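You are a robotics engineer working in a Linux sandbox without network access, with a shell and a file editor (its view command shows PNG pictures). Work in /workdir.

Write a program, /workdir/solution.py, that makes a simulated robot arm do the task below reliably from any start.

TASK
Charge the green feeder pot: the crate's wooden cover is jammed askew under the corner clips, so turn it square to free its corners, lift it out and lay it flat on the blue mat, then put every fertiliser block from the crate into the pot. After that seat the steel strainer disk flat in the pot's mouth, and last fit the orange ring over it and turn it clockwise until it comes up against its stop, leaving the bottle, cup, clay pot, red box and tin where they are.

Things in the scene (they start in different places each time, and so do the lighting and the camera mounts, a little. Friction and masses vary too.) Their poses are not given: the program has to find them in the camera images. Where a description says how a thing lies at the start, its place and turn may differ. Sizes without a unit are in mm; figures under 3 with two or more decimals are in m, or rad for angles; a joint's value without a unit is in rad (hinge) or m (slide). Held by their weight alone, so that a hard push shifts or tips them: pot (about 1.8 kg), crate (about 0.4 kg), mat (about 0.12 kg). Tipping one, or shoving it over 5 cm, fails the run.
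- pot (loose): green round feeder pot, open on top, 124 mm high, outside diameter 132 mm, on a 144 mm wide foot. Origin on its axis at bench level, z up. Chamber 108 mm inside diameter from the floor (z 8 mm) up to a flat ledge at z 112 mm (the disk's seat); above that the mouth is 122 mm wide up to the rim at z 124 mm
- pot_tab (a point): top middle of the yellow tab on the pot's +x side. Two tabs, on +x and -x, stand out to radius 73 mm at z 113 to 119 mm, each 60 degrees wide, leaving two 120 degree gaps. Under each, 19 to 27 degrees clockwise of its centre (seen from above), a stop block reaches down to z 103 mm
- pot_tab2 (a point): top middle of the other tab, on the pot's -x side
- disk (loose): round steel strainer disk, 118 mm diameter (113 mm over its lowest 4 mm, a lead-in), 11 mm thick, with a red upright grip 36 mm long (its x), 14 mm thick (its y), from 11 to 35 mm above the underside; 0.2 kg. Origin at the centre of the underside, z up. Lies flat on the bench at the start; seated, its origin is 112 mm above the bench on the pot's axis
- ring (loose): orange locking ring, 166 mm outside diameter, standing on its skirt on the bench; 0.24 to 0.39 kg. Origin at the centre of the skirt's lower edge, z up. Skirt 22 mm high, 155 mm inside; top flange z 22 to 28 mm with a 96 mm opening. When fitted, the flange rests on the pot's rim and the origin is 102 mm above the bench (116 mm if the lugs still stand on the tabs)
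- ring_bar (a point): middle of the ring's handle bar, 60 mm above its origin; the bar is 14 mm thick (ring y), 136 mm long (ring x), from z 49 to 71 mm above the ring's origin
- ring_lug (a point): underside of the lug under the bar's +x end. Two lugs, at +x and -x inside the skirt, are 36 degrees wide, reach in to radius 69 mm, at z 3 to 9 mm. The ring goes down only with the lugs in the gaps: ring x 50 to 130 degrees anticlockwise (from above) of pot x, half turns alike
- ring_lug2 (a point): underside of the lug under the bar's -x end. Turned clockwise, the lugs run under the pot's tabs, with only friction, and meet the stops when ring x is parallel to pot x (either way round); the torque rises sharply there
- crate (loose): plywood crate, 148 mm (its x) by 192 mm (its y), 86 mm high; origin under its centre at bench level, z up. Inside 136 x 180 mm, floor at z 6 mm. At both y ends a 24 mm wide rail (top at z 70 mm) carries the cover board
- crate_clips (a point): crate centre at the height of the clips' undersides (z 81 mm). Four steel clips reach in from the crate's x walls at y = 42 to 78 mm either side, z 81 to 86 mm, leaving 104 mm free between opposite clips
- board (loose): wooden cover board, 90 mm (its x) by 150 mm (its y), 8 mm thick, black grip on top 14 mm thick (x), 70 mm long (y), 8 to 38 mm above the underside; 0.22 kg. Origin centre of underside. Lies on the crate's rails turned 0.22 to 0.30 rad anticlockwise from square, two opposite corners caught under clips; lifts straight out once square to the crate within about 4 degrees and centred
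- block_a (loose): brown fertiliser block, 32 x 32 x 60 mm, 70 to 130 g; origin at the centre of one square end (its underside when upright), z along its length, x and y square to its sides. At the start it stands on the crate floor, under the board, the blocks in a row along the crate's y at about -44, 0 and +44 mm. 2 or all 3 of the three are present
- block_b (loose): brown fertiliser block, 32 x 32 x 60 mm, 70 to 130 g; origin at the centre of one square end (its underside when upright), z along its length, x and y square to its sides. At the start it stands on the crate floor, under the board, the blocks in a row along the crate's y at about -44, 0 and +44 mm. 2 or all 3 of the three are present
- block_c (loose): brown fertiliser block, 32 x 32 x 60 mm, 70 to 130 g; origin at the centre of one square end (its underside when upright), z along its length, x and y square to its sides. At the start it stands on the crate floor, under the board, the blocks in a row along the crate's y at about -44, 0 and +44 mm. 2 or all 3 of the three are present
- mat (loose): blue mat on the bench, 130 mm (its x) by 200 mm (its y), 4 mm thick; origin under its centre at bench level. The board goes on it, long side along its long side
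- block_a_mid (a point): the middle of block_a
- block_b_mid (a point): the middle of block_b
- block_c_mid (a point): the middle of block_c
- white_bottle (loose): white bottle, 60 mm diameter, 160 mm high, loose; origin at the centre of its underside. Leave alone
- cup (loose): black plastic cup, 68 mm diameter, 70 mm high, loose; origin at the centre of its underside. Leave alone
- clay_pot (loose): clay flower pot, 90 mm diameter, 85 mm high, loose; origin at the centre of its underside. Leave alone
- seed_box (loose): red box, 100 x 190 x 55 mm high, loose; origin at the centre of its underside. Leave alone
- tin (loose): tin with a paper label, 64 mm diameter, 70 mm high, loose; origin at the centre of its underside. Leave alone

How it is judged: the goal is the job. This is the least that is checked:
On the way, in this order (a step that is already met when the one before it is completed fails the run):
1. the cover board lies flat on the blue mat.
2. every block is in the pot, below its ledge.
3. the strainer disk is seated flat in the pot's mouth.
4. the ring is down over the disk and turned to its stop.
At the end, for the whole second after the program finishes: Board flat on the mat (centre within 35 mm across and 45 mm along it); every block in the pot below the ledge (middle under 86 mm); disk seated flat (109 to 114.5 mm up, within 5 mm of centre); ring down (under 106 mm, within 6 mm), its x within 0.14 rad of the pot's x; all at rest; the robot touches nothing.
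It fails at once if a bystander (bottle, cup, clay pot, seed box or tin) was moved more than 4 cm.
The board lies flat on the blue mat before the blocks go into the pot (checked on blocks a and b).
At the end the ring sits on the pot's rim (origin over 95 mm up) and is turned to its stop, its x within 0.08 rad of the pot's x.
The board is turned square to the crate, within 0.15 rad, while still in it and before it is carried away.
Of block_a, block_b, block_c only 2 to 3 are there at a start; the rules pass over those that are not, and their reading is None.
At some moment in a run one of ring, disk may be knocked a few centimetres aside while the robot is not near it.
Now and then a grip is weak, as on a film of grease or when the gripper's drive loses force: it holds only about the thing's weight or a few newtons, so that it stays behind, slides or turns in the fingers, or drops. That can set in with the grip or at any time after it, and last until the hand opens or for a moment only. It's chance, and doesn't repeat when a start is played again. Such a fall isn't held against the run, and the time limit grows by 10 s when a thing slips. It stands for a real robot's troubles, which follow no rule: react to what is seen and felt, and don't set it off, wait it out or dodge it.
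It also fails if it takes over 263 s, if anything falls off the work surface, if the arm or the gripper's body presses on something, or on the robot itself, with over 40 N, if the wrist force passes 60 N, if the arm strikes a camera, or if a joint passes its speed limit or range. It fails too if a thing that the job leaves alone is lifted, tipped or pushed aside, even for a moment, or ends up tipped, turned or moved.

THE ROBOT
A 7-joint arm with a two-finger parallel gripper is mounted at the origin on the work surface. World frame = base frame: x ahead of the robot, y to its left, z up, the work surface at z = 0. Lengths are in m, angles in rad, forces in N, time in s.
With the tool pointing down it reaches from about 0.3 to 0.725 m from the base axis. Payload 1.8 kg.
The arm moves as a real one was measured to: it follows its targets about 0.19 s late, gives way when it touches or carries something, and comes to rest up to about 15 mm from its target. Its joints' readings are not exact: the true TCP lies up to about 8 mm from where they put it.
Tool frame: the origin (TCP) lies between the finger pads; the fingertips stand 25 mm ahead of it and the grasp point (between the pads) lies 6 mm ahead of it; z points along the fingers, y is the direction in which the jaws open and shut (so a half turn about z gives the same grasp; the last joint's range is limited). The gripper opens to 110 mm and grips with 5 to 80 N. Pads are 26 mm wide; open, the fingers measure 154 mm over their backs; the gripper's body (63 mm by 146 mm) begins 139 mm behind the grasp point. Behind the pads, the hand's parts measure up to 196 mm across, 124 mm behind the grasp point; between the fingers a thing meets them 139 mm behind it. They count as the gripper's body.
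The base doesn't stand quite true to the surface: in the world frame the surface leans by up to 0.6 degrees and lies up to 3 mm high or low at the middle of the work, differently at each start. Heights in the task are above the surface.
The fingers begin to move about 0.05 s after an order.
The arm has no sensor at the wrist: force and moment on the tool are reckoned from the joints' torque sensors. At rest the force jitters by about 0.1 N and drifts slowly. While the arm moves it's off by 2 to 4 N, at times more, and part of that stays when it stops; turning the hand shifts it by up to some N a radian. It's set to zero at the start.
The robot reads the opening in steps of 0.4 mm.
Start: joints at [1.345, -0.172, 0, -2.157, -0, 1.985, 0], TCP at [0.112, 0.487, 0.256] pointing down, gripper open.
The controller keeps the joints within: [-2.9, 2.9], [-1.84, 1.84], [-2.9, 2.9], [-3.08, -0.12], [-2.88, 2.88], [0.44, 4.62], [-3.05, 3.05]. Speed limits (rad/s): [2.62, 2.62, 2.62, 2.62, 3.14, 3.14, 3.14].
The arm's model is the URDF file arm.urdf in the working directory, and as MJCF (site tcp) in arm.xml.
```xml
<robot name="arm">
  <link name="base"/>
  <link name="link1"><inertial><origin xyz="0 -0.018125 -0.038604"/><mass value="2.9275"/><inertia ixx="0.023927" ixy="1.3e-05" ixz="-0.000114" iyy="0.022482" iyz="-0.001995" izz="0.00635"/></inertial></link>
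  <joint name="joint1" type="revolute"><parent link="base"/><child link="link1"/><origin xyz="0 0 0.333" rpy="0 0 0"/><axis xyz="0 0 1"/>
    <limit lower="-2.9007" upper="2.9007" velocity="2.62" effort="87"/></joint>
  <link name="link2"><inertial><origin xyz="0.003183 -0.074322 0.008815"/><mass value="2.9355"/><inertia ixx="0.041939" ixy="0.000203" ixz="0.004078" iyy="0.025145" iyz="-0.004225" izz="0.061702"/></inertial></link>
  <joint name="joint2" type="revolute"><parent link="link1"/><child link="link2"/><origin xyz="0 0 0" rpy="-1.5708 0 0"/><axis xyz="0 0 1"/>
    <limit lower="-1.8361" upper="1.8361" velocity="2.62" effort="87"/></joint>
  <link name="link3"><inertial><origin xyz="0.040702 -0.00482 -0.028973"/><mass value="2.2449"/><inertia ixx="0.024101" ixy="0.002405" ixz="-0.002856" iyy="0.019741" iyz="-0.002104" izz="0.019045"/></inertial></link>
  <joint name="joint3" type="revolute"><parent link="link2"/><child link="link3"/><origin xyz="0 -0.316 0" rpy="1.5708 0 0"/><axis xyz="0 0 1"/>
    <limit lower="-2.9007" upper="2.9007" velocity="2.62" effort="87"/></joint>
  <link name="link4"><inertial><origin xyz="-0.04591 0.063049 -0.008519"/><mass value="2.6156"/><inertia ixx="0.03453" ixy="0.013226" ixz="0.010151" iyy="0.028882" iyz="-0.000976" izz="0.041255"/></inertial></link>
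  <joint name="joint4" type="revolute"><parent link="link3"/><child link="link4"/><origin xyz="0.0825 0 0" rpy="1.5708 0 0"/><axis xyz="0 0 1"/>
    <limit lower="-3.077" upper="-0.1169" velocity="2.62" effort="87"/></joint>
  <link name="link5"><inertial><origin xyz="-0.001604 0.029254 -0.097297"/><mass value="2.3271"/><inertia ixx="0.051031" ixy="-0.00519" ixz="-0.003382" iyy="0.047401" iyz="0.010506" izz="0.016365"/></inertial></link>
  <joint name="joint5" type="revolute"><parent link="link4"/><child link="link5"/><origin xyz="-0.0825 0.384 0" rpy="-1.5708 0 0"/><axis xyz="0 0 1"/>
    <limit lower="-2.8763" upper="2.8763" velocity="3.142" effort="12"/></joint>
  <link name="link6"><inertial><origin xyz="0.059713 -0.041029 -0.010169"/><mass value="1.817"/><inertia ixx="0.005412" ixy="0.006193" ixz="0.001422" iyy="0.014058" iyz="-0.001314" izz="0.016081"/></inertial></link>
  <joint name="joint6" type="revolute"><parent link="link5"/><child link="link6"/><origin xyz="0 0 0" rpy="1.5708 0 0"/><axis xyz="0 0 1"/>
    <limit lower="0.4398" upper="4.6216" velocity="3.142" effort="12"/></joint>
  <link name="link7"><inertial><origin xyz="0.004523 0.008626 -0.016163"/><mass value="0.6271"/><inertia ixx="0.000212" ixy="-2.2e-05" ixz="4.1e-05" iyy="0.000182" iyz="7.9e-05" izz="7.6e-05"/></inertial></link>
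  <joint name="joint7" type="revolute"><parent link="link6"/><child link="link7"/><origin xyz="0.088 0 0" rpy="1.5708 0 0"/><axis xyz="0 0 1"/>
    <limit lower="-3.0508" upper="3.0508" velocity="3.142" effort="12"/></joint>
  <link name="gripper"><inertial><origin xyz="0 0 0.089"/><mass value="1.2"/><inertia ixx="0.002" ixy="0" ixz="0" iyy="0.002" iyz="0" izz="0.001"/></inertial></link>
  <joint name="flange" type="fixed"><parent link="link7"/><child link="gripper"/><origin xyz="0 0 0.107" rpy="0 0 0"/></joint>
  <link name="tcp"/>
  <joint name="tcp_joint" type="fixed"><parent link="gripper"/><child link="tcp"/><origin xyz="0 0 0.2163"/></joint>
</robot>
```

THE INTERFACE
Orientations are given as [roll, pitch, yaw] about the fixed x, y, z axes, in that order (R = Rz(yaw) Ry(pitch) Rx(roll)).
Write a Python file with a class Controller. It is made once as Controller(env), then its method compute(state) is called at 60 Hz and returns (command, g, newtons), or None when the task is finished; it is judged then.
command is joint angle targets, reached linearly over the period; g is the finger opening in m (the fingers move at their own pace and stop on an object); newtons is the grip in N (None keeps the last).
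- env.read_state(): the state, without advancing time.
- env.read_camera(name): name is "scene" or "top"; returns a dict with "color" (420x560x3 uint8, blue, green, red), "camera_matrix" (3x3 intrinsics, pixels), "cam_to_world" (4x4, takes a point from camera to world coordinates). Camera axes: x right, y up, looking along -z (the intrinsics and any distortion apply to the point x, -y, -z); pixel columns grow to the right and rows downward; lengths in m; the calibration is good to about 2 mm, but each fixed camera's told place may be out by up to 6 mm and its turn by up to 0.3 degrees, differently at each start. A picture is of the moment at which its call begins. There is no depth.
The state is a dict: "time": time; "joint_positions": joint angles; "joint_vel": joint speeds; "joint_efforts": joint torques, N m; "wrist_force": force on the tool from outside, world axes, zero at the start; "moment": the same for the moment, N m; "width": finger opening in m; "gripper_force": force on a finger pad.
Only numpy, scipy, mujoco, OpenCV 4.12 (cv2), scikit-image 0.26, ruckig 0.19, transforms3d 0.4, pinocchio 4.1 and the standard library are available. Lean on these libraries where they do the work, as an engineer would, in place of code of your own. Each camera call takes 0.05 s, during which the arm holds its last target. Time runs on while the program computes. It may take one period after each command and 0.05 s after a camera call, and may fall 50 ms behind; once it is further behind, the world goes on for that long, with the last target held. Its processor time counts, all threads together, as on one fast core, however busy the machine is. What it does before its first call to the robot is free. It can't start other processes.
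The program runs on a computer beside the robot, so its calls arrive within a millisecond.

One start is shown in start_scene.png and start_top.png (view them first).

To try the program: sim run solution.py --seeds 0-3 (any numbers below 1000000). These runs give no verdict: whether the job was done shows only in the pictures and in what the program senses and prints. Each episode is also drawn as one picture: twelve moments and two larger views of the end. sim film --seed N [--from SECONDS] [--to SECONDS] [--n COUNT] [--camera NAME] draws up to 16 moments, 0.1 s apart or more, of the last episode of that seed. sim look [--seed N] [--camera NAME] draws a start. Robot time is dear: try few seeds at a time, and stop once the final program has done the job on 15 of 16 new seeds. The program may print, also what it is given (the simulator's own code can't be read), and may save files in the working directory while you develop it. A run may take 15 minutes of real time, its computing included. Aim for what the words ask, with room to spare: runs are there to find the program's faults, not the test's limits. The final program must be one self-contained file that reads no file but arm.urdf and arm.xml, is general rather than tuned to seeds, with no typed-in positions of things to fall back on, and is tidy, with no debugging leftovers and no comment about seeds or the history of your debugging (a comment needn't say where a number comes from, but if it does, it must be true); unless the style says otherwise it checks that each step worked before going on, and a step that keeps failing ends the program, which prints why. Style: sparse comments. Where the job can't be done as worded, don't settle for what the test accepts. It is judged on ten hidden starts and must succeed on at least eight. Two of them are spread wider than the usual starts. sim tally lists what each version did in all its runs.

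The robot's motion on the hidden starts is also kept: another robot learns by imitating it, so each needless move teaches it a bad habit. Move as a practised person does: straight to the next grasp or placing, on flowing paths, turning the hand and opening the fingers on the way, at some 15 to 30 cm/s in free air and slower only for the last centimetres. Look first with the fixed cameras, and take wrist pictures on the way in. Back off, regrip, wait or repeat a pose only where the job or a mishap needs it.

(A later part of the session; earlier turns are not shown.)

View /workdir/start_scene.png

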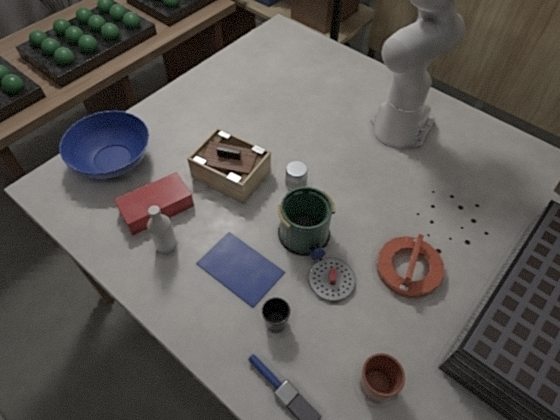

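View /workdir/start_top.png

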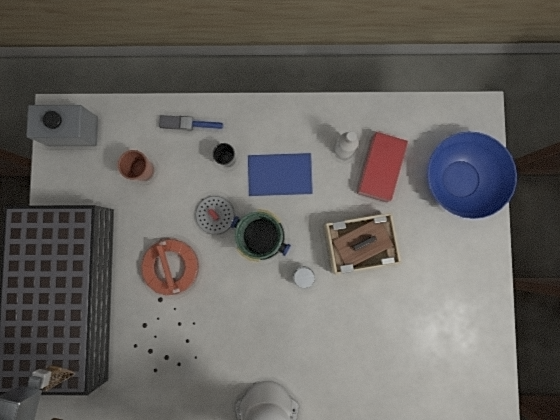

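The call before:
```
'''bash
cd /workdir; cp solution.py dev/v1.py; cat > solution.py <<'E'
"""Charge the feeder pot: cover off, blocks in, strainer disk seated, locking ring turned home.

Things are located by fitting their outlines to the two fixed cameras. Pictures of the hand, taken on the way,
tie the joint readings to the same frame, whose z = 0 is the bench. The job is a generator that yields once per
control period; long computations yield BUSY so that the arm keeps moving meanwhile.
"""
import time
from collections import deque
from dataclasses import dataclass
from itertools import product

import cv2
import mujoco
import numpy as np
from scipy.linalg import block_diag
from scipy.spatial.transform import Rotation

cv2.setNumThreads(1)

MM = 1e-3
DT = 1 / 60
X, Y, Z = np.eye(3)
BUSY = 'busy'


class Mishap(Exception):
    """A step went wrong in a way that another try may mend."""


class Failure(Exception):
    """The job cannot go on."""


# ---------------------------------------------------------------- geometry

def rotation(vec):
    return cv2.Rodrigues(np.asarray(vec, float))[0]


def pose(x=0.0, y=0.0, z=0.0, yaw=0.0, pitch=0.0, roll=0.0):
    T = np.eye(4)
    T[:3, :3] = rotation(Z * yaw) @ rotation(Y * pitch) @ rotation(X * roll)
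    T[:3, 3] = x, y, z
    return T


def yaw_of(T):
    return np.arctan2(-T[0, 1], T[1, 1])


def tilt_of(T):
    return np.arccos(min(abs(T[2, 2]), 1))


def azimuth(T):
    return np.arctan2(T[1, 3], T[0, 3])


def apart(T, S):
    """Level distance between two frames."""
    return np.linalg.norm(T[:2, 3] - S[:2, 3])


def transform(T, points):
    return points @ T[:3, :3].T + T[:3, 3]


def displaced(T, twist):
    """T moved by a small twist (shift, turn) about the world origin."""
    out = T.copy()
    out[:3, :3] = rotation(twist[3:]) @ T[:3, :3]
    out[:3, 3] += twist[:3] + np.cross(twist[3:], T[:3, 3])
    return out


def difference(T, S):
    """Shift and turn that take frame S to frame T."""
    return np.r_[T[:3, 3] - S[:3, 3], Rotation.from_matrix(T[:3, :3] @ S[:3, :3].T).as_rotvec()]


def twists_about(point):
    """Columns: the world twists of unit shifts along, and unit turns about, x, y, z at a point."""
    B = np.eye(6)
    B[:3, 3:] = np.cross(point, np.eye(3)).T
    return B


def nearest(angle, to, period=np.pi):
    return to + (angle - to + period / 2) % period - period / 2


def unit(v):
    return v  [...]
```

    B = block_diag(bench, *mounts, *things).reshape(3 + len(names), 6, -1)
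    cameras, bodies = B[0] + B[1:3], B[3:]
    told, start, x = [view.T for view in views], dict(world.poses), np.zeros(B.shape[2])
    x[12:15] = offset / mount_sigma
    views[1].T = pose(*offset) @ told[1]
    for reach, fine in ((4, False), (2, True)):
        seen = [(name, body - camera, sight(world, name, world.poses[name], [view], fine))
                for name, body in zip(names, bodies) for view, camera in zip(views, cameras)]
        for _ in range(3):
            H, g = np.eye(len(x)), -x
            for name, D, sightings in seen:
                h, b, _ = normal_equations(sightings, world.poses[name], reach)
                H, g = H + D.T @ h @ D, g + D.T @ b
            x = x + np.linalg.solve(H, g)
            for view, T, camera in zip(views, told, cameras):
                view.T = displaced(T, camera @ x)
            for name, body in zip(names, bodies):
                world.put(name, displaced(start[name], body @ x))
    return B[0] @ x


# ---------------------------------------------------------------- the arm

class Kinematics:
    """Pose of the hand frame: origin between the fingertips, y along the jaws, z back up the fingers.

    The errors are a twist of the base (6), joint offsets (7) and a local shift (3).
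    """
    TIP = pose(z=25 * MM, roll=np.pi)

    def __init__(self):
        self.model = mujoco.MjModel.from_xml_path('arm.xml')
        self.data = mujoco.MjData(self.model)

    def hand(self, q, errors):
        self.data.qpos[:] = q + errors[6:13]
        mujoco.mj_kinematics(self.model, self.data)
        T = np.eye(4)
        T[:3, :3], T[:3, 3] = self.data.site_xmat[0].reshape(3, 3), self.data.site_xpos[0]
        T = displaced(T @ self.TIP, errors[:6])
        T[:3, 3] += errors[13:16]
        return T

    def jacobian(self, point):
        """For a point carried by the hand, at the angles last given."""
        return np.c_[np.cross(self.data.xaxis, point - self.data.xanchor), self.data.xaxis].T

    def inertia(self, acceleration):
        torque = np.zeros(7)
        mujoco.mj_comPos(self.model, self.data)
        mujoco.mj_makeM(self.model, self.data)
        mujoco.mj_mulM(self.model, self.data, torque, acceleration)
        return torque

    def solve(self, target, q, errors):
        """Joint angles for a hand pose near that of q, keeping joints 3 and 5 small."""
        keep = 1e-6 * np.diag([0, 0, 4, 0, 1, 0, 0])
        for _ in range(2):
            T = self.hand(q, errors)
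            J = self.jacobian(T[:3, 3])
            q = q + np.linalg.solve(J.T @ J + keep + 1e-5 * np.eye(7), J.T @ difference(target, T) - keep @ q)
        return q


def coordinates(H):
    """Hand pose as (x, y, z, yaw, pitch, roll), the yaw taken within a half turn of the arm's direction."""
    yaw, pitch, roll = Rotation.from_matrix(H[:3, :3]).as_euler('ZYX')
    return np.r_[H[:3, 3], nearest(yaw, azimuth(H), 2 * np.pi), pitch, roll]


@dataclass
class Stroke:
    """One smooth move in the hand's coordinates; strokes that overlap in time add up."""
    start: float
    duration: float
    ramp: float
    change: np.ndarray
    bow: np.ndarray

    @property
    def end(self):
        return self.start + self.duration

    def at(self, t):
        def ramped(u):
            r = min(max(u, 0), self.ramp)
            return (r - self.ramp / np.pi * np.sin(np.pi * r / self.ramp)) / 2 + max(u - self.ramp, 0)
        cruise, elapsed = self.duration - self.ramp, min(t - self.start, self.duration)
        s = (ramped(elapsed) - ramped(elapsed - cruise)) / cruise
        return self.change * s + self.bow * 4 * s * (1 - s)


class Arm:
    """Follows the planned strokes, making up for the servo's lag, friction and sag."""
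    AXES = ('x', 'y', 'z', 'yaw', 'pitch', 'roll')
    LEVERS = np.array([1, 1, 1, .18, .4, .4])
    ACCELERATION = .85
    INNER_RADIUS = .38
    LIMITS = np.array([(-2.9, -1.84, -2.9, -3.08, -2.88, .44, -3.05), (2.9, 1.84, 2.9, -.12, 2.88, 4.62, 3.05)])
    JOINT_STIFFNESS, JOINT_DAMPING = np.diag([40., 30, 50, 25, 35, 25, 10]), np.diag([4., 6, 5, 5, 3, 2, 1])
    FLANGE_STIFFNESS, FLANGE_DAMPING = np.diag([400.] * 3 + [15.] * 3), np.diag([37.] * 3 + [2.] * 3)
    FRICTION = np.array([.75, 1.2, .4, 1, .4, .55, .42])
    SERVO_LAG = .045
    FIRM, SLIDING, YIELDING = np.array([600., 600, 600, 20, 20, 25]), np.array([600., 600, 0, 0, 0, 25]), np.zeros(6)

    def __init__(self, kinematics, state, errors):
        self.kin, self.stamp, self.time = kinematics, state['time'], 0.0
        self.q, self.speed = state['joint_positions'].copy(), np.zeros(7)
        self.expected = np.array([self.q, self.q])
        self.errors = np.array([errors, errors])
        self.settled = coordinates(kinematics.hand(self.q, errors))
        self.strokes = []
        self.trim, self.feedback, self.miss = np.zeros(7), np.zeros(7), np.zeros(6)
        self.gains, self.load = self.FIRM, 0.0

    @property
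    def goal(self):
        return self.settled + sum(s.change for s in self.strokes)

    @property
    def idle(self):
        return not self.strokes

    def planned(self, later=0.0):
        return self.settled + sum(s.at(self.time + later) for s in self.strokes)

    def move(self, speed, **targets):
        """Add a stroke that starts now and brings the goal to the given values."""
        goal = self.goal
        change = np.array([targets.get(axis, g) for axis, g in zip(self.AXES, goal)]) - goal
        middle, bow = goal[:2] + change[:2] / 2, np.zeros(6)
        if np.linalg.norm(change[:2]) > .3:
            bow[:2] = unit(middle) * max(self.INNER_RADIUS - np.linalg.norm(middle), 0)
        length = max(np.linalg.norm(change[:3]), np.abs(change * self.LEVERS).max())
        rate = self.ACCELERATION * 2 / np.pi
        ramp = max(min(speed / rate, np.sqrt(length / rate)), .22)
        self.strokes.append(Stroke(self.time, max(length / speed, ramp) + ramp, ramp, change, bow))
        return self.strokes[-1]

    def brake(self):
        now, velocity = self.planned(), (self.planned(1e-3) - self.planned()) / 1e-3
        seconds = max(np.abs(velocity * self.LEVERS).max() / self.ACCELERATION, .05)
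        self.settled = now - velocity * seconds / 2
        self.strokes = [Stroke(self.time - seconds, 2 * seconds, seconds, velocity * seconds, np.zeros(6))]

    def command(self, state, errors, ahead):
        """Joint targets for this period; `ahead` leads them when they are about to be held."""
        dt = np.clip(state['time'] - self.stamp, DT, 4 * DT)
        self.stamp, self.time = state['time'], self.time + dt
        self.settled = self.settled + sum(s.change for s in self.strokes if s.end < self.time)
        self.strokes = [s for s in self.strokes if s.end >= self.time]
        smooth(self.errors, errors, dt, .09)
        q = np.clip(self.kin.solve(pose(*self.planned()), self.q, self.errors[1]), self.q - 2.2 * dt, self.q + 2.2 * dt)
        speed = (q - self.q) / dt
        acceleration = (speed - self.speed) / dt
        smooth(self.expected, (q + self.q) / 2, dt, self.SERVO_LAG)
        self.q, self.speed = q, speed

        tip = self.kin.jacobian(self.kin.hand(q, self.errors[1])[:3, 3])
        flange = self.kin.jacobian(self.kin.data.xpos[-1])
        K = self.JOINT_STIFFNESS + flange.T @ self.FLANGE_STIFFNESS @ flange
        D = self.JOINT_DAMPING + flange.T @ self.FLANGE_DAMPING @ flange
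        lag = self.expected[1] - state['joint_positions']
        lag_rate = (self.expected[0] - self.expected[1]) / self.SERVO_LAG - state['joint_vel']
        self.miss = tip @ lag
        firm = self.gains.all()
        pull = tip.T @ (self.gains * self.miss) + 5 * firm * lag
        self.trim = np.clip(self.trim + 3.5 * DT * pull, -5, 5)
        self.feedback = .5 * pull + .07 * K @ lag_rate if self.gains.any() else .8 * self.feedback
        friction = self.FRICTION * np.tanh(speed / .04 + .8 * firm * np.tanh(lag / .002))
        torque = D @ speed + self.kin.inertia(acceleration) + friction + tip[2] * self.load + self.trim + self.feedback
        return np.clip(q + ahead * speed + np.linalg.solve(K, torque), self.LIMITS[0] + .02, self.LIMITS[1] - .02)


class HandEye:
    """Kalman filter for where the hand, and the thing in it, really are in the bench frame.

    The state is the 16 errors of the kinematics and a twist of the held thing in the hand frame.
    """
    LOCAL_SIGMA = .7 * MM

    def __init__(self, kinematics, world, base):
        self.kin, self.world = kinematics, world
        self.x = np.r_[base, np.zeros(16)]
        middle = np.mean([T[:3, 3] for T in world.poses.values()], 0)
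        B = twists_about(middle) * np.array([3.5, 3.5, 2.5, 4, 4, 3]) * MM
        self.P = block_diag(B @ B.T, np.eye(7) * .003 ** 2, np.eye(3) * self.LOCAL_SIGMA ** 2, np.zeros((6, 6)))
        self.held, self.grip, self.place = None, np.eye(4), np.zeros(3)

    @property
    def errors(self):
        return self.x[:16]

    @property
    def in_hand(self):
        return displaced(self.grip, self.x[16:])

    def frames(self, state, x=None):
        """Poses of the hand's parts and the held thing, each with its world twist per unit of the state."""
        x = self.x if x is None else x
        H = self.kin.hand(state['joint_positions'], x)
        S = np.c_[np.eye(6), self.kin.jacobian(np.zeros(3)), np.eye(6, 3)]
        out = {name: (T, np.c_[S, np.zeros((6, 6))]) for name, T in hand_parts(H, state['width']).items()}
        if self.held:
            in_hand = twists_about(H[:3, 3]) @ block_diag(H[:3, :3], H[:3, :3])
            out[self.held] = H @ displaced(self.grip, x[16:]), np.c_[S, in_hand]
        return out

    def stage(self, state, x=None):
        frames = self.frames(state, x)
        self.world.data.qpos[:] = state['joint_positions']
        for name, (T, _) in frames.items():
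            self.world.stage(name, T)
        return frames

    def age(self, state):
        """The local shift fades as the hand moves on."""
        place = self.kin.hand(state['joint_positions'], self.x)[:3, 3]
        keep = np.ones(len(self.x))
        keep[13:16] = np.exp(-np.linalg.norm(place - self.place) / .3)
        self.P = self.P * np.outer(keep, keep) + np.diag(1 - keep ** 2) * self.LOCAL_SIGMA ** 2
        self.x, self.place = self.x * keep, place

    def update(self, state, directions, known, sigma):
        """Take in that, along some directions of shift and turn, the held thing is at a known pose."""
        self.age(state)
        T, S = self.frames(state)[self.held]
        C = directions @ np.linalg.solve(twists_about(T[:3, 3]), S)
        gain = self.P @ C.T @ np.linalg.inv(C @ self.P @ C.T + np.diag(np.square(sigma)))
        self.x = self.x + gain @ directions @ difference(known, T)
        self.P = self.P - gain @ C @ self.P

    def take(self, state, name, T, sigma):
        """The jaws centre and square the thing; along the pads and in height it stays where it lay."""
        H = self.kin.hand(state['joint_positions'], self.x)
        G = np.linalg.solve(H, T)
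        centred = pose(G[0, 3], 0, G[2, 3], pitch=np.arctan2(G[0, 2], G[2, 2]))
        self.grip = centred @ pose(yaw=nearest(0, yaw_of(np.linalg.solve(centred, G)), np.pi / 2))
        self.held, self.x[16:] = name, 0
        self.P = block_diag(self.P[:16, :16], np.diag(np.square([.02, .0003, .02, .004, .05, .006])))
        self.update(state, block_diag([H[:3, 0], Z], H[:3, 1]), T, [sigma, .4 * MM, .004])

    def rest(self, state, T):
        self.update(state, np.eye(6)[2:3], T, [.5 * MM])

    def loosen(self):
        """Allow that the thing has slid or swung in the fingers."""
        self.P[16:, 16:] += np.diag(np.square([.003, 0, .008, 0, .06, 0]))

    def see(self, view, names):
        """Correct the state by a picture of some of the frames; tells whether they were recognised."""
        self.age(view.state)
        frames = self.stage(view.state)
        origin, S = frames[names[0]][0][:3, 3], frames[names[0]][1]
        image_axes = view.T[:3, :2].T
        C = image_axes @ np.linalg.solve(twists_about(origin), S)[:3]
        spread, x = C @ self.P @ C.T, self.x
        if np.trace(spread) > (2.5 * MM) ** 2:
            shifts = grid(min(3 * np.sqrt(np.trace(spread)), 18 * MM), 1.5 * MM, *image_axes)
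            scores = sum(shift_scores(sight(self.world, n, frames[n][0], [view]), frames[n][0], shifts) for n in names)
            x = x + self.P @ C.T @ np.linalg.solve(spread, image_axes @ shifts[scores.argmax()])
            yield BUSY
        frames = self.stage(view.state, x)
        seen = [sight(self.world, n, frames[n][0], [view], fine=True) for n in names]
        counts = [count_marks(s) for s in seen]
        if sum(counts) < 25:
            return False
        yield BUSY
        bias = twists_about(origin) * np.array([.5, .5, .5, 5, 5, 5]) * MM
        for _ in range(4):
            h, g, shares = zip(*(normal_equations(s, frames[n][0], 2) for s, n in zip(seen, names)))
            dilution = np.eye(6) + sum(h) @ bias @ bias.T
            information = S.T @ np.linalg.solve(dilution, sum(h)) @ S
            P = np.linalg.solve(np.eye(len(x)) + self.P @ information, self.P)
            x = self.x + P @ (S.T @ np.linalg.solve(dilution, sum(g)) + information @ (x - self.x))
            frames = self.frames(view.state, x)
        if np.average(shares, weights=counts) < .58:
            return False
        self.x, self.P = x, (P + P.T) / 2
        return True


# ---------------------------------------------------------------- the job

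FAST, BRISK, CREEP = .27, .22, .028
TRANSIT = 180 * MM
MAT_TOP, FLOOR, RAILS, RING_DOWN, SEAT, RIM = np.array([4, 6, 70, 102, 112, 124]) * MM
RING_ENTRY = np.radians(70)
LEAN = np.radians(22)
WRIST_RANGE = 2.7
TRIES = 5


@dataclass
class Hold:
    """How a thing is gripped: the hand's frame in the thing's, jaw widths, grip force and the thing's weight."""
    frame: np.ndarray
    thickness: float
    opening: float
    force: float
    weight: float


HOLDS = {'board': Hold(pose(z=16 * MM, yaw=np.pi / 2), 14 * MM, 42 * MM, 50, 2.2),
         'disk': Hold(pose(z=17 * MM), 14 * MM, 36 * MM, 50, 2.0),
         'ring': Hold(pose(z=53 * MM), 14 * MM, 40 * MM, 60, 3.1),
         'block': Hold(pose(z=20 * MM), 32 * MM, 46 * MM, 40, 1.0)}


class Controller:
    def __init__(self, env):
        self.env, self.world, self.kin = env, World(), Kinematics()
        self.poses = self.world.poses
        self.arm = self.eye = self.state = None
        self.cameras = {}
        self.opening, self.force, self.ahead = 110 * MM, 30, 0.0
        self.loads = deque(maxlen=30)
        self.guarded = True
        self.in_crate, self.strays, self.filled = [], [], []
        self.steps = self.job()

    def compute(self, state):
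        self.state, began = state, time.process_time()
        self.loads.append(np.r_[state['wrist_force'], state['moment']])
        try:
            while next(self.steps) == BUSY and (self.arm is None or time.process_time() - began < .008):
                pass
        except StopIteration:
            return None
        except Failure as failure:
            print('Stopped:', failure)
            return None
        ahead, self.ahead = self.ahead, 0.0
        return self.arm.command(self.env.read_state(), self.eye.errors, ahead), self.opening, self.force

    def job(self):
        yield from self.survey()
        yield from self.attempt('board', self.move_cover)
        yield from self.move_blocks()
        yield from self.attempt('disk', self.seat_disk)
        yield from self.attempt('ring', self.lock_ring)
        yield from self.settle()
        print('Done: cover on the mat,', len(self.filled), 'blocks in the pot, disk seated, ring at its stop')

    def attempt(self, name, step):
        """Run a step until it works, finding the thing again after each mishap."""
        for _ in range(TRIES):
            try:
                return (yield from step(name))
            except Mishap as mishap:
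                print('Trying again:', mishap)
                reason = mishap
            self.guarded = False
            yield from self.recover(name)
            self.guarded = True
        raise Failure(f'{TRIES} tries failed, the last because {reason}')

    # ---- waiting, feeling and moving

    def until(self, done):
        while not done():
            yield
            if self.guarded and self.eye.held and not self.gripping(self.eye.held):
                raise Mishap(f'the {kind_of(self.eye.held)} slipped in the fingers')
            if self.guarded and np.linalg.norm(self.arm.miss[:3]) > 14 * MM:
                raise Mishap('something is in the way of the hand')

    def wait(self, seconds):
        end = self.arm.time + seconds
        yield from self.until(lambda: self.arm.time >= end)

    def nearly(self, stroke, seconds):
        yield from self.until(lambda: self.arm.time >= stroke.end - seconds)

    def settle(self):
        yield from self.until(lambda: self.arm.idle)
        end = self.arm.time + .5
        yield from self.until(lambda: np.linalg.norm(self.arm.miss[:2]) < 1.5 * MM or self.arm.time > end)

    def gripping(self, name):
        return abs(self.state['width'] - HOLDS[kind_of(name)].thickness) < 4 * MM

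    def pressure(self):
        """Change in the force and moment on the hand over the last half second."""
        loads = np.array(self.loads)
        return loads[-4:].mean(0) - np.median(loads[:18], 0)

    def frame(self, name='body'):
        return self.eye.frames(self.state)[name][0]

    def hand_for(self, T):
        return T @ np.linalg.inv(self.eye.in_hand)

    def effort(self, H, onward=0.0):
        """How much turning it takes to reach hand pose H, with room left to turn on by `onward`."""
        target = coordinates(H)
        wrist = target[3] - azimuth(H)
        beyond = max(abs(wrist), abs(wrist + onward)) > WRIST_RANGE
        return np.abs(target - self.arm.goal)[3:].sum() + 10 * beyond

    def aim(self, H, speed=FAST):
        """Steer the hand to the place and attitude of pose H, leaving its height alone."""
        x, y, _, yaw, pitch, roll = coordinates(H)
        return self.arm.move(speed, x=x, y=y, yaw=yaw, pitch=pitch, roll=roll)

    def rise(self, height=TRANSIT):
        self.arm.move(FAST if height > self.arm.goal[2] else CREEP, z=height)

    def cross(self, H):
        """Set off towards pose H as the rising hand nears its travelling height."""
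        yield from self.until(lambda: self.arm.planned()[2] >= self.arm.goal[2] - 45 * MM)
        return self.aim(H)

    def relax(self):
        """Ease the plan to where the hand has come to be."""
        x, y, z, yaw = coordinates(self.frame())[:4]
        self.arm.move(FAST, x=x, y=y, z=z, yaw=yaw)

    def feel_down(self, force):
        """Let the planned descent run until the hand meets something; tells whether it did."""
        yield from self.until(lambda: self.pressure()[2] > force or self.arm.idle)
        touched = not self.arm.idle
        if touched:
            self.arm.brake()
            self.arm.gains = Arm.YIELDING
            yield from self.wait(.15)
        return touched

    # ---- looking

    def look(self, *cameras):
        views = []
        for name in cameras:
            if self.arm:
                self.ahead = .025
                yield
            state, shot = self.env.read_state(), self.env.read_camera(name)
            views.append(View(shot, self.cameras.get(name, shot['cam_to_world']), state))
        if self.eye:
            self.eye.stage(views[-1].state)
        return views

    def glance(self, *more):
        """A picture on the way that corrects where the hand and its load are."""
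        views = yield from self.look(*more, 'scene')
        view, held = views[-1], self.eye.held
        yield from self.eye.see(view, ['finger0', 'finger1', 'body'])
        if held in ('board', 'disk', 'ring') and not (yield from self.eye.see(view, [held])):
            self.eye.loosen()
            yield from self.eye.see(view, [held])
        self.eye.stage(view.state)
        return views

    def find(self, name, views, heights=(0.0,)):
        """Best score and level pose for a thing, searching the whole bench."""
        shifts = grid({'mat': 40, 'crate': 28, 'board': 32}.get(name, 12) * MM, 4 * MM)
        best = 0.0, None
        for z in heights:
            for place in patches(views[0], name, 4, z):
                found = yield from search(self.world, name, spun(pose(*place, z)), views, shifts)
                best = max(best, found, key=lambda f: f[0])
                if best[0] > .62:
                    return best
        return best

    def place_on_bench(self, name, views):
        score, T = yield from self.find(name, views)
        if score < .45:
            raise Failure(f'the {name} is nowhere to be seen')
        T, _ = yield from refine(self.world, name, T, views)
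        self.world.put(name, T)

    def confirm(self, name, views, T=None):
        """Check that a thing lies about at pose T, by default where it was, and note any shift."""
        T = self.poses[name] if T is None else T
        seen, share = yield from refine(self.world, name, T, views)
        good = share > (.42 if name == 'pot' else .58) and apart(seen, T) < 12 * MM
        self.world.put(name, seen if good and apart(seen, T) > 2 * MM else T)
        return good

    def survey(self):
        world = self.world
        world.data.qpos[:] = self.state['joint_positions']
        top, scene = views = yield from self.look('top', 'scene')
        names = ['pot', 'mat', 'ring', 'disk']
        for name in names:
            yield from self.place_on_bench(name, [top])
        shifts = grid(24 * MM, 3 * MM)
        scores = sum(shift_scores(sight(world, n, self.poses[n], [scene]), self.poses[n], shifts) for n in names)
        told, offset = scene.T, -shifts[scores.argmax()]
        scene.T = pose(*offset) @ told
        yield from self.place_on_bench('crate', views)
        scene.T = told
        base = adjust_cameras(world, views, [*names, 'crate'], offset)
        self.cameras = {'top': top.T, 'scene': scene.T}
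        jammed = spun(self.poses['crate'] @ pose(z=RAILS, yaw=.26), .08, .04)
        _, T = yield from search(world, 'board', jammed, views, grid(8 * MM, 2 * MM))
        T, share = yield from refine(world, 'board', T, views)
        if share < .45:
            raise Failure('the cover board is not to be seen in the crate')
        world.put('board', T)
        self.eye = HandEye(self.kin, world, base)
        self.arm = Arm(self.kin, self.env.read_state(), self.eye.errors)
        yield

    def scan_crate(self, views):
        """Update the blocks still standing in the crate, the farthest from the camera first."""
        for name in list(self.in_crate):
            start = self.poses[name]
            _, T = yield from search(self.world, name, spun(start, .12, .12), views, grid(9 * MM, 3 * MM))
            T, share = yield from refine(self.world, name, T, views, FLAT / 5)
            cover = block_cover(self.world, name, T, views)
            if cover is not None and cover < .3:
                self.in_crate.remove(name)
                self.world.forget(name)
            else:
                self.world.put(name, T if cover is not None and cover > .6 and share > .5 else start)

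    # ---- picking and placing

    def grasp(self, name):
        """The easiest way to grip a thing where it lies."""
        T, hold = self.poses[name], HOLDS[kind_of(name)]
        if kind_of(name) != 'block':
            return min((T @ hold.frame @ pose(yaw=turn) for turn in (0, np.pi)), key=self.effort)
        if tilt_of(T) < np.pi / 4:
            options = [pose(*T[:2, 3], T[2, 3] + hold.frame[2, 3], yaw_of(T) + k * np.pi / 2, lean) @ pose(z=-10 * MM)
                       for k in range(4) for lean in (-LEAN, LEAN)]
        else:
            heading = np.arctan2(T[1, 2], T[0, 2])
            options = [pose(*T[:2, 3], T[2, 3] - 7 * MM, heading + turn) @ pose(along, pitch=lean)
                       for turn in (0, np.pi) for along, lean in ((0, 0), (-.012, -LEAN), (.012, LEAN))]
        return min(options, key=lambda H: self.effort(H) + 3 * (H[:2, 2] @ unit(H[:2, 3]) > .3)
                   - self.world.clearance(H, hold.opening, name, 5 * MM) / MM)

    def pick(self, name, recheck=None):
        """Fly to a thing and grip it. recheck(views) updates its pose on the way and tells if it is still there."""
        hold, H = HOLDS[kind_of(name)], self.grasp(name)
        nearby = apart(H, pose(*self.arm.goal)) < 30 * MM
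        self.rise(max(H[2, 3] + 40 * MM, self.arm.goal[2] if nearby else TRANSIT))
        across = yield from self.cross(H)
        self.opening, self.force = hold.opening, 30
        for lead in (2.6, 1.8):
            if across.end - self.arm.time > lead:
                yield from self.nearly(across, lead)
                yield from self.glance()
        yield from self.nearly(across, 1.0)
        views = yield from self.glance()
        if recheck:
            if not (yield from recheck(views)):
                return False
            H = self.grasp(name)
            if np.linalg.norm(difference(H, pose(*self.arm.goal))[[0, 1, 5]] * (1, 1, .05)) > MM:
                across = max(across, self.aim(H), key=lambda stroke: stroke.end)
        yield from self.nearly(across, .42)
        down = self.arm.move(BRISK, z=H[2, 3] + 12 * MM)
        yield from self.nearly(down, .7)
        yield from self.glance()
        yield from self.nearly(down, .3)
        self.arm.move(.05, z=H[2, 3])
        if (yield from self.feel_down(6)):
            if self.frame()[2, 3] > H[2, 3] + 7 * MM:
                raise Mishap(f'the fingers came down on something at the {kind_of(name)}')
        else:
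            yield from self.settle()
        self.arm.gains, self.opening, self.force = Arm.YIELDING, 0.0, hold.force
        yield from self.wait(.3)
        if not self.gripping(name):
            raise Mishap(f'the fingers missed the {kind_of(name)}')
        self.eye.take(self.state, name, self.poses[name], (1.5 if kind_of(name) == 'block' else .7) * MM)
        return True

    def lift(self):
        """Raise the held thing until its underside is at travelling height."""
        kind = kind_of(self.eye.held)
        self.arm.gains, self.arm.load = Arm.FIRM, HOLDS[kind].weight
        self.rise(TRANSIT + (40 * MM if kind == 'block' else HOLDS[kind].frame[2, 3]))

    def bring(self, T, above, *cameras):
        """Carry the held thing to a height `above` pose T, where it is still under way when this returns."""
        across = yield from self.cross(self.hand_for(T))
        yield from self.nearly(across, .85)
        views = yield from self.glance(*cameras)
        self.aim(self.hand_for(T))
        yield from self.nearly(across, .4)
        down = self.arm.move(BRISK, z=self.hand_for(T)[2, 3] + above)
        yield from self.nearly(down, .25)
        return views

    def set_down(self, T):
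        """Lower the held thing on to pose T; returns how far above that it was stopped, None if it met nothing."""
        self.arm.gains = Arm.FIRM
        self.arm.move(CREEP, z=self.hand_for(T)[2, 3] - 7 * MM)
        yield from self.glance()
        self.aim(self.hand_for(T))
        if not (yield from self.feel_down(3.5)):
            return None
        high = self.frame(self.eye.held)[2, 3] - T[2, 3]
        if abs(high) < 3.5 * MM:
            self.eye.rest(self.state, T)
        return high

    def insert(self, T):
        """Set the held thing down in a close fit; if it catches, back off and feel for the opening."""
        name, toward = self.eye.held, unit((self.cameras['scene'][:3, 3] - T[:3, 3]) * (1, 1, 0))
        for shift in (0 * X, 0 * X, toward, -toward, np.cross(Z, toward), np.cross(toward, Z)):
            high = yield from self.set_down(pose(*shift * 3 * MM) @ T)
            if high is None or high < 3.5 * MM:
                return
            views = yield from self.glance()
            seen, share = yield from refine(self.world, name, T, views)
            if share > .58 and apart(seen, T) < 3 * MM:
                return
            print(f'The {name} caught {high / MM:.0f} mm above its seat')
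            self.arm.gains = Arm.FIRM
            yield from self.nearly(self.arm.move(.06, z=self.frame()[2, 3] + 16 * MM), .1)
            yield from self.confirm('pot', views)
            T = pose(*(self.poses['pot'] - T)[:2, 3]) @ T
        raise Mishap(f'the {name} does not go down')

    def release(self, opening=None):
        name = self.eye.held
        self.world.put(name, self.frame(name))
        self.relax()
        self.eye.held, self.arm.load = None, 0.0
        self.opening, self.force = opening or HOLDS[kind_of(name)].opening, 15
        yield from self.wait(.22)
        self.arm.gains = Arm.FIRM

    def leave(self, name, T, height=TRANSIT):
        """Let go, rise, and check on the way that the thing lies at pose T."""
        yield from self.release()
        self.rise(height)
        yield from self.wait(.2)
        views = yield from self.look('scene')
        if not (yield from self.confirm(name, views, T)):
            raise Mishap(f'the {name} does not lie where it was put')

    # ---- after a mishap

    def recover(self, name):
        self.arm.brake()
        self.arm.gains = Arm.YIELDING
        yield from self.until(lambda: self.arm.idle)
        yield from self.wait(.1)
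        self.relax()
        if self.eye.held and self.gripping(name):
            yield from self.settle()
            return
        was = self.poses[name]
        last = self.frame(name) if self.eye.held else was
        self.eye.held, self.arm.load = None, 0.0
        in_pot = apart(self.frame(), self.poses['pot']) < 50 * MM and self.frame()[2, 3] < RIM
        self.opening, self.force = 37 * MM if in_pot else HOLDS[kind_of(name)].opening, 15
        yield from self.wait(.25)
        self.arm.gains = Arm.FIRM
        if kind_of(name) == 'block' and apart(last, self.poses['pot']) < 40 * MM and last[2, 3] < RIM + 30 * MM:
            self.note_in_pot(name, last)
            return
        self.arm.move(BRISK, z=max(self.arm.goal[2], was[2, 3] + HOLDS[kind_of(name)].frame[2, 3] + 35 * MM))
        yield from self.until(lambda: self.arm.idle)
        views = yield from self.glance()
        if not (yield from self.still_there(name, was, views)):
            yield from self.hunt(name, last)

    def still_there(self, name, T, views):
        _, T = yield from search(self.world, name, spun(T, .3, .1), views, grid(12 * MM, 3 * MM))
        T, share = yield from refine(self.world, name, T, views)
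        if share < .7 or (kind_of(name) == 'block' and (block_cover(self.world, name, T, views) or 0) < .8):
            return False
        self.world.put(name, T)
        return True

    def hunt(self, name, last):
        """Draw the arm aside and search for a thing that has fallen or been knocked away."""
        self.rise(TRANSIT + 40 * MM)
        side = 1 if azimuth(last) < .25 else -1
        for turn in (.75 * side, -.75 * side):
            angle = azimuth(last) + turn
            wrist = np.clip(self.arm.goal[3] - azimuth(pose(*self.arm.goal)), -2, 2)
            yield from self.cross(pose(*polar(.4, angle), 0, angle + wrist))
            yield from self.settle()
            views = yield from self.look('top', 'scene')
            self.world.forget(name)
            for other in ('crate', 'pot', 'mat'):
                yield from self.confirm(other, views)
            finder = self.find_fallen_block if kind_of(name) == 'block' else self.find_fallen
            if (yield from finder(name, views)):
                return
        raise Failure(f'the {kind_of(name)} was lost and cannot be found in a pose that can be gripped')

    def find_fallen(self, name, views):
        """Find the board, disk or ring at whatever height and slant it has come to rest."""
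        world, top = self.world, views[0]
        _, T = yield from self.find(name, [top], (0.0, RAILS + 10 * MM, RIM))
        if T is None:
            return False
        ray = (top.eye - T[:3, 3]) / (top.eye - T[:3, 3])[2]
        column = [pose(*ray * (z - T[2, 3])) @ T for z in np.arange(0, .14, .014)]
        _, T = yield from search(world, name, column, views, grid(8 * MM, 4 * MM, X, Y, Z))
        for reach in (.45, .15):
            _, T = yield from search(world, name, turned(T, grid(reach, reach / 3)), views, grid(9 * MM, 3 * MM, X, Y, Z))
            _, T = yield from search(world, name, spun(T, reach * 2, reach / 4), views, grid(4 * MM, 2 * MM, X, Y, Z))
        for _ in range(2):
            T, share = yield from refine(world, name, T, views, FREE)
        if share < .55 or tilt_of(T) > .7:
            return False
        if tilt_of(T) < .04:
            level = min((0, MAT_TOP, RAILS, RING_DOWN, SEAT, RIM), key=lambda z: abs(z - T[2, 3]))
            T = pose(*T[:2, 3], level if abs(level - T[2, 3]) < 2.5 * MM else T[2, 3], yaw_of(T))
        world.put(name, T)
        return True

    def find_fallen_block(self, name, views):
        """Find a block standing or lying on the bench, in the crate or in the pot."""
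        world, best, pot = self.world, (.45, None), self.poses['pot']
        others = [self.poses[n] for n in self.in_crate + self.strays if n != name]
        for place in patches(views[0], 'block', 12):
            if np.linalg.norm(place - pot[:2, 3]) < 60 * MM:
                continue
            floor = FLOOR if np.linalg.norm(place - self.poses['crate'][:2, 3]) < 85 * MM else 0.0
            for trials in (spun(pose(*place, floor + 30 * MM), np.pi / 4, np.pi / 12),
                           spun(pose(*place, floor + 16 * MM, 0, np.pi / 2), np.pi / 2, np.pi / 12)):
                score, T = yield from search(world, name, trials, views, grid(21 * MM, 3 * MM))
                T, share = yield from refine(world, name, T, views, FLAT / 3)
                score = min(score, 1) * share * (block_cover(world, name, T, views) or 0) * 1.5
                if score > best[0] and all(apart(T, other) > 25 * MM for other in others):
                    best = score, T
        if best[1] is not None:
            world.put(name, best[1])
            if name in self.in_crate:
                self.in_crate.remove(name)
                self.strays.append(name)
            return True
        inside = grid(50 * MM, 2 * MM)
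        inside = inside[np.linalg.norm(inside, axis=1) < 50 * MM] + pot[:3, 3] + Z * 50 * MM
        area = views[0].block_coloured(views[0].project(inside)[0]).sum() * (2 * MM) ** 2
        if area < (len(self.filled) + .6) * (32 * MM) ** 2:
            return False
        self.note_in_pot(name, pot)
        return True

    # ---- the steps

    def move_cover(self, name):
        crate, mat = self.poses['crate'], self.poses['mat']
        if not self.eye.held:
            off = np.linalg.solve(mat, self.poses[name])
            if (np.abs(off[:3, 3] - Z * MAT_TOP) < (.02, .025, .002)).all() and abs(nearest(yaw_of(off), 0)) < .15:
                return
            yield from self.pick(name)
        board = self.frame(name)
        if apart(board, crate) < 30 * MM and board[2, 3] < RAILS + 11 * MM:
            yield from self.free_cover(name)
        self.lift()
        T = min((pose(*mat[:2, 3], MAT_TOP, yaw_of(mat) + turn) for turn in (0, np.pi)),
                key=lambda T: self.effort(self.hand_for(T)))
        yield from self.bring(T, 14 * MM)
        yield from self.set_down(T)
        yield from self.leave(name, T)

    def free_cover(self, name):
        """Turn the cover square and centre it, then ease it up between the clips."""
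        self.arm.gains = Arm.SLIDING
        for tries in range(4):
            if tries:
                views = yield from self.glance()
                yield from self.confirm('crate', views)
            crate, board = self.poses['crate'], self.frame(name)
            square = pose(*crate[:2, 3], RAILS, nearest(yaw_of(crate), yaw_of(board)))
            off = np.linalg.solve(square, board)
            if tries and abs(off[0, 3]) + .075 * abs(yaw_of(off)) < 4.5 * MM and abs(off[1, 3]) < 8 * MM:
                break
            self.aim(self.hand_for(square), .1)
            yield from self.settle()
        else:
            raise Mishap('the cover does not come square')
        self.arm.gains, self.arm.load = Arm.FIRM, HOLDS[name].weight
        unloaded, up = np.median(self.loads, 0)[2], self.arm.move(.05, z=self.frame()[2, 3] + 22 * MM)
        yield from self.until(lambda: self.arm.time > up.end - .25 or self.arm.miss[2] > 9 * MM)
        if self.arm.miss[2] > 9 * MM and self.loads[-1][2] < min(unloaded, 0) - 5:
            raise Mishap('the cover is caught under a clip')

    def move_blocks(self):
        slots = [self.poses['crate'] @ pose(y=y, z=FLOOR + 30 * MM) for y in (-44 * MM, 0, 44 * MM)]
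        for k, T in enumerate(sorted(slots, key=lambda T: -apart(T, self.cameras['scene']))):
            self.in_crate.append(f'block{k}')
            self.world.put(f'block{k}', T)
        yield from self.scan_crate((yield from self.look('top', 'scene')))
        while self.in_crate or self.strays:
            yield from self.attempt((self.in_crate or self.strays)[0], self.move_block)
        if len(self.filled) < 2:
            raise Failure('fewer than two blocks were found')

    def note_in_pot(self, name, T):
        for group in (self.in_crate, self.strays):
            if name in group:
                group.remove(name)
        self.filled.append(T)
        self.world.forget(name)

    def move_block(self, name):
        """Blocks stand in a triangle in the pot; the hand leans inwards so that the fingers clear the ledge."""
        def recheck(views):
            yield from self.scan_crate(views)
            return name in self.poses

        if not self.eye.held:
            if name not in (self.in_crate or self.strays) or not (yield from self.pick(name, recheck)):
                return
        lying = tilt_of(self.frame(name)) > np.pi / 4
        self.lift()
        yield from self.until(lambda: self.arm.planned()[2] > TRANSIT - 30 * MM)
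        if set(self.in_crate) - {name}:
            views = yield from self.look('scene')
            rest, self.in_crate = self.in_crate[:1], self.in_crate[1:]
            yield from self.scan_crate(views)
            self.in_crate = rest + self.in_crate
        for T in self.places_in_pot(lying):
            yield from self.bring(T, RIM + 35 * MM - T[2, 3])
            self.arm.move(.1, z=self.hand_for(T)[2, 3] + 10 * MM)
            yield from self.glance()
            yield from self.until(lambda: self.pressure()[2] > 5 or self.arm.planned(.15)[2] < self.arm.goal[2] + 2 * MM)
            self.arm.move(CREEP * 1.5, z=self.hand_for(T)[2, 3])
            yield from self.feel_down(4.5)
            if self.frame(name)[2, 3] < max(80 * MM, T[2, 3] + 10 * MM):
                yield from self.release(37 * MM)
                self.note_in_pot(name, T)
                self.rise()
                return
            self.lift()
        raise Mishap('there is no room for the block in the pot')

    def places_in_pot(self, lying):
        """Poses at which to let go of the held block, the emptiest and easiest first."""
        pot, grip = self.poses['pot'], self.eye.in_hand
        lean = 0.0 if lying else np.arctan2(grip[0, 2], abs(grip[2, 2]))
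        pitch = np.arctan2(grip[2, 2], abs(grip[0, 2])) * np.sign(grip[0, 2]) if lying else -lean
        radius, height = (18 * MM, 88 * MM) if lying else (28 * MM, 52 * MM)
        options = []
        for angle, turn in product(azimuth(pot) + np.radians([0, 120, 240]), (0, np.pi)):
            if lying or (turn > 0) == (pitch > 0):
                T = pose(yaw=angle + turn, pitch=pitch) @ grip
                T[:3, 3] = *(pot[:2, 3] + polar(radius, angle)), height
                options.append(T)
        return sorted(options, key=lambda T: self.effort(self.hand_for(T))
                      + 20 * any(apart(T, other) < 20 * MM for other in self.filled))[:3]

    def fetch(self, name):
        """Pick up the disk or the ring, which may have been knocked aside since it was last seen."""
        def recheck(views):
            if not (yield from self.confirm(name, views)):
                score, T = yield from self.find(name, views)
                if score < .55:
                    raise Mishap(f'the {name} is not where it was')
                self.world.put(name, (yield from refine(self.world, name, T, views))[0])
            yield from self.confirm('pot', views)
            return True

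        if self.poses[name][2, 3] < MM:
            yield from recheck((yield from self.look('scene')))
        yield from self.pick(name, recheck)

    def in_pot_at(self, T, height):
        return apart(T, self.poses['pot']) < 4.5 * MM and abs(T[2, 3] - height) < 2.5 * MM and tilt_of(T) < .04

    def seat_disk(self, name):
        if not self.eye.held:
            if self.in_pot_at(self.poses[name], SEAT):
                return
            yield from self.fetch(name)
        self.lift()
        pot = self.poses['pot']
        T = min((pose(*pot[:2, 3], SEAT, yaw_of(self.frame(name)) + turn) for turn in (0, -.8, .8)),
                key=lambda T: self.effort(self.hand_for(T)))
        yield from self.bring(T, RIM - SEAT + 20 * MM)
        yield from self.insert(T)
        yield from self.leave(name, pose(*self.poses['pot'][:2, 3], SEAT, yaw_of(T)))
        if not self.in_pot_at(self.poses[name], SEAT):
            raise Mishap('the disk is not seated')

    def lock_ring(self, name):
        if not self.eye.held:
            yield from self.fetch(name)
        if not self.in_pot_at(self.frame(name), RING_DOWN):
            self.lift()
            pot = self.poses['pot']
            T = min((pose(*pot[:2, 3], RING_DOWN, yaw_of(pot) + RING_ENTRY + turn) for turn in (0, np.pi)),
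                    key=lambda T: self.effort(self.hand_for(T), -RING_ENTRY - .2))
            yield from self.bring(T, RIM - RING_DOWN + 18 * MM)
            yield from self.insert(T)
        yield from self.turn_ring(name)
        T = pose(*self.frame(name)[:2, 3], RING_DOWN, yaw_of(self.frame(name)))
        yield from self.leave(name, T, self.arm.goal[2] + 70 * MM)
        if apart(self.poses[name], self.poses['pot']) > 6 * MM:
            raise Mishap('the ring is not down on the pot')

    def turn_ring(self, name):
        """Turn clockwise, quickly to near the stop and then slowly until the torque rises."""
        self.arm.gains, self.arm.load = Arm.YIELDING, 0.0
        stop = self.arm.goal[3] - nearest(yaw_of(self.frame(name)) - yaw_of(self.poses['pot']), 1.2)
        torques = []

        def resisted(level):
            torques.append(self.loads[-1][5])
            return len(torques) > 25 and np.mean(torques[-8:]) - np.median(torques[:-8]) > level

        def remaining():
            return coordinates(self.frame())[3] - stop

        turn = self.arm.move(.2, yaw=min(stop + .12, self.arm.goal[3]))
        yield from self.until(lambda: resisted(.4) or self.arm.time > turn.end - .25)
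        self.arm.move(.04, yaw=stop - .12)
        yield from self.until(lambda: resisted(.17 if remaining() < .02 else .4) or self.arm.idle)
        if remaining() > .06:
            raise Mishap('the ring jams short of its stop')
        self.arm.brake()
        yield from self.wait(.12)
E
python - <<'E'
t=open('/workdir/dev/logtail.py').read()
t=t.replace("firm=s.arm.firm","firm=s.arm.gains.mean()/300").replace("s.arm.planned(s.arm.time)","s.arm.planned()").replace("round(float(r),2)","r").replace("VERBOSE=True","VERBOSE=False")
t+='''
def _wrap(cls,n,fmt):
    f=getattr(cls,n)
    def g(self,*a,**k):
        r=yield from f(self,*a,**k); m=fmt(self,a,r)
        if m is not None: print(' ',n,*m)
        return r
    setattr(cls,n,g)
_wrap(_Base,'set_down',lambda s,a,r:(s.eye.held,r,'off',np.round((s.frame(s.eye.held)-a[0])[:2,3]*1000,1)))
_wrap(_Base,'pick',lambda s,a,r:(a[0],r,s.state['width'],np.round(s.eye.in_hand[:3,3]*1000,1)))
_wrap(_Base,'confirm',lambda s,a,r:None if r else (a[0],r))
_wrap(_Base,'feel_down',lambda s,a,r:(a[0],s.frame()[2,3]) if r and a[0]>4 else None)
_wrap(_Base,'scan_crate',lambda s,a,r:[(n,np.round(np.linalg.solve(s.poses['crate'],s.poses[n])[:2,3]*1000).tolist(),round(float(yaw_of(np.linalg.solve(s.poses['crate'],s.poses[n]))),2)) for n in s.in_crate])
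_wrap(_Base,'turn_ring',lambda s,a,r:(nearest(yaw_of(s.frame('ring'))-yaw_of(s.poses['pot']),0),))
_wrap(HandEye,'see',lambda s,a,r:None if r else (a[1][0],r))
'''
open('/workdir/dev/logtail.py','w').write(t)
E
cat > dev/ik.py <<'E'
from vis import *
k=Kinematics(); E=np.zeros(16); rng=np.random.default_rng(0); out=[]
for i in range(150):
    r=rng.uniform(.40,.68); a=rng.uniform(-.7,.3); z=rng.choice([.05,.22]); lean=rng.uniform(-np.pi,np.pi); s=rng.choice([-1,1])
    if np.cos(lean)>.8: continue
    c=coordinates(pose(*polar(r,a),z,a+lean+(np.pi if s<0 else 0),s*LEAN))
    if abs(c[3]-a)>2.7: continue
    q=np.array([0,-.172,0,-2.157,0,1.985,0]); c0=coordinates(k.hand(q,E)); vm=0
    for u in np.r_[np.linspace(0,1,120),np.ones(30)]:
        p=q; q=k.solve(pose(*(c0+(c-c0)*u)),q,E); vm=max(vm,np.abs(q-p)[:6].max()*60)
    out.append(np.r_[r,z,lean,c[3]-a,q[1:],vm,np.abs(q-p).max()*60,np.abs(difference(pose(*c),k.hand(q,E))).max()*1000])
o=np.array(out); print(o.min(0),o.max(0),sep='\n'); print(o[np.argsort(-o[:,10])[:8]])
E
python dev/ik.py
```

```text
[ 0.403  0.05  -3.111 -2.688 -0.663 -0.073 -3.087 -0.732  1.262 -2.752  0.237  0.     0.   ]
[  0.679   0.22    3.11    2.684   0.87    0.367  -0.727   0.783   3.097   2.711 171.72   54.99   95.382]
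[[  0.679   0.22   -0.681   2.461   0.545   0.109  -1.342   0.104   1.553  -2.602 171.72   54.99   95.382]
 [  0.673   0.22   -0.662   2.48    0.855   0.367  -0.727  -0.067   1.262  -2.483 147.571  41.681  44.334]
 [  0.651   0.22    0.856  -2.285   0.709  -0.034  -0.951  -0.234   1.373   2.401   3.047   0.      0.   ]
 [  0.66    0.05    0.699  -2.443   0.87   -0.033  -1.099  -0.187   1.645   2.59    2.057   0.      0.   ]
 [  0.507   0.05    2.994  -0.148  -0.07    0.041  -2.76   -0.45    3.064   0.54    1.9     0.      0.004]
 [  0.61    0.22   -0.649   2.493   0.58    0.022  -1.153   0.185   1.403  -2.601   1.857   0.      0.   ]
 [  0.641   0.22    1.069  -2.073   0.547  -0.033  -1.226  -0.284   1.533   2.252   1.772   0.      0.   ]
 [  0.483   0.05   -3.055   0.086  -0.134  -0.061  -2.849   0.268   3.097  -0.318   1.18    0.      0.002]]
```

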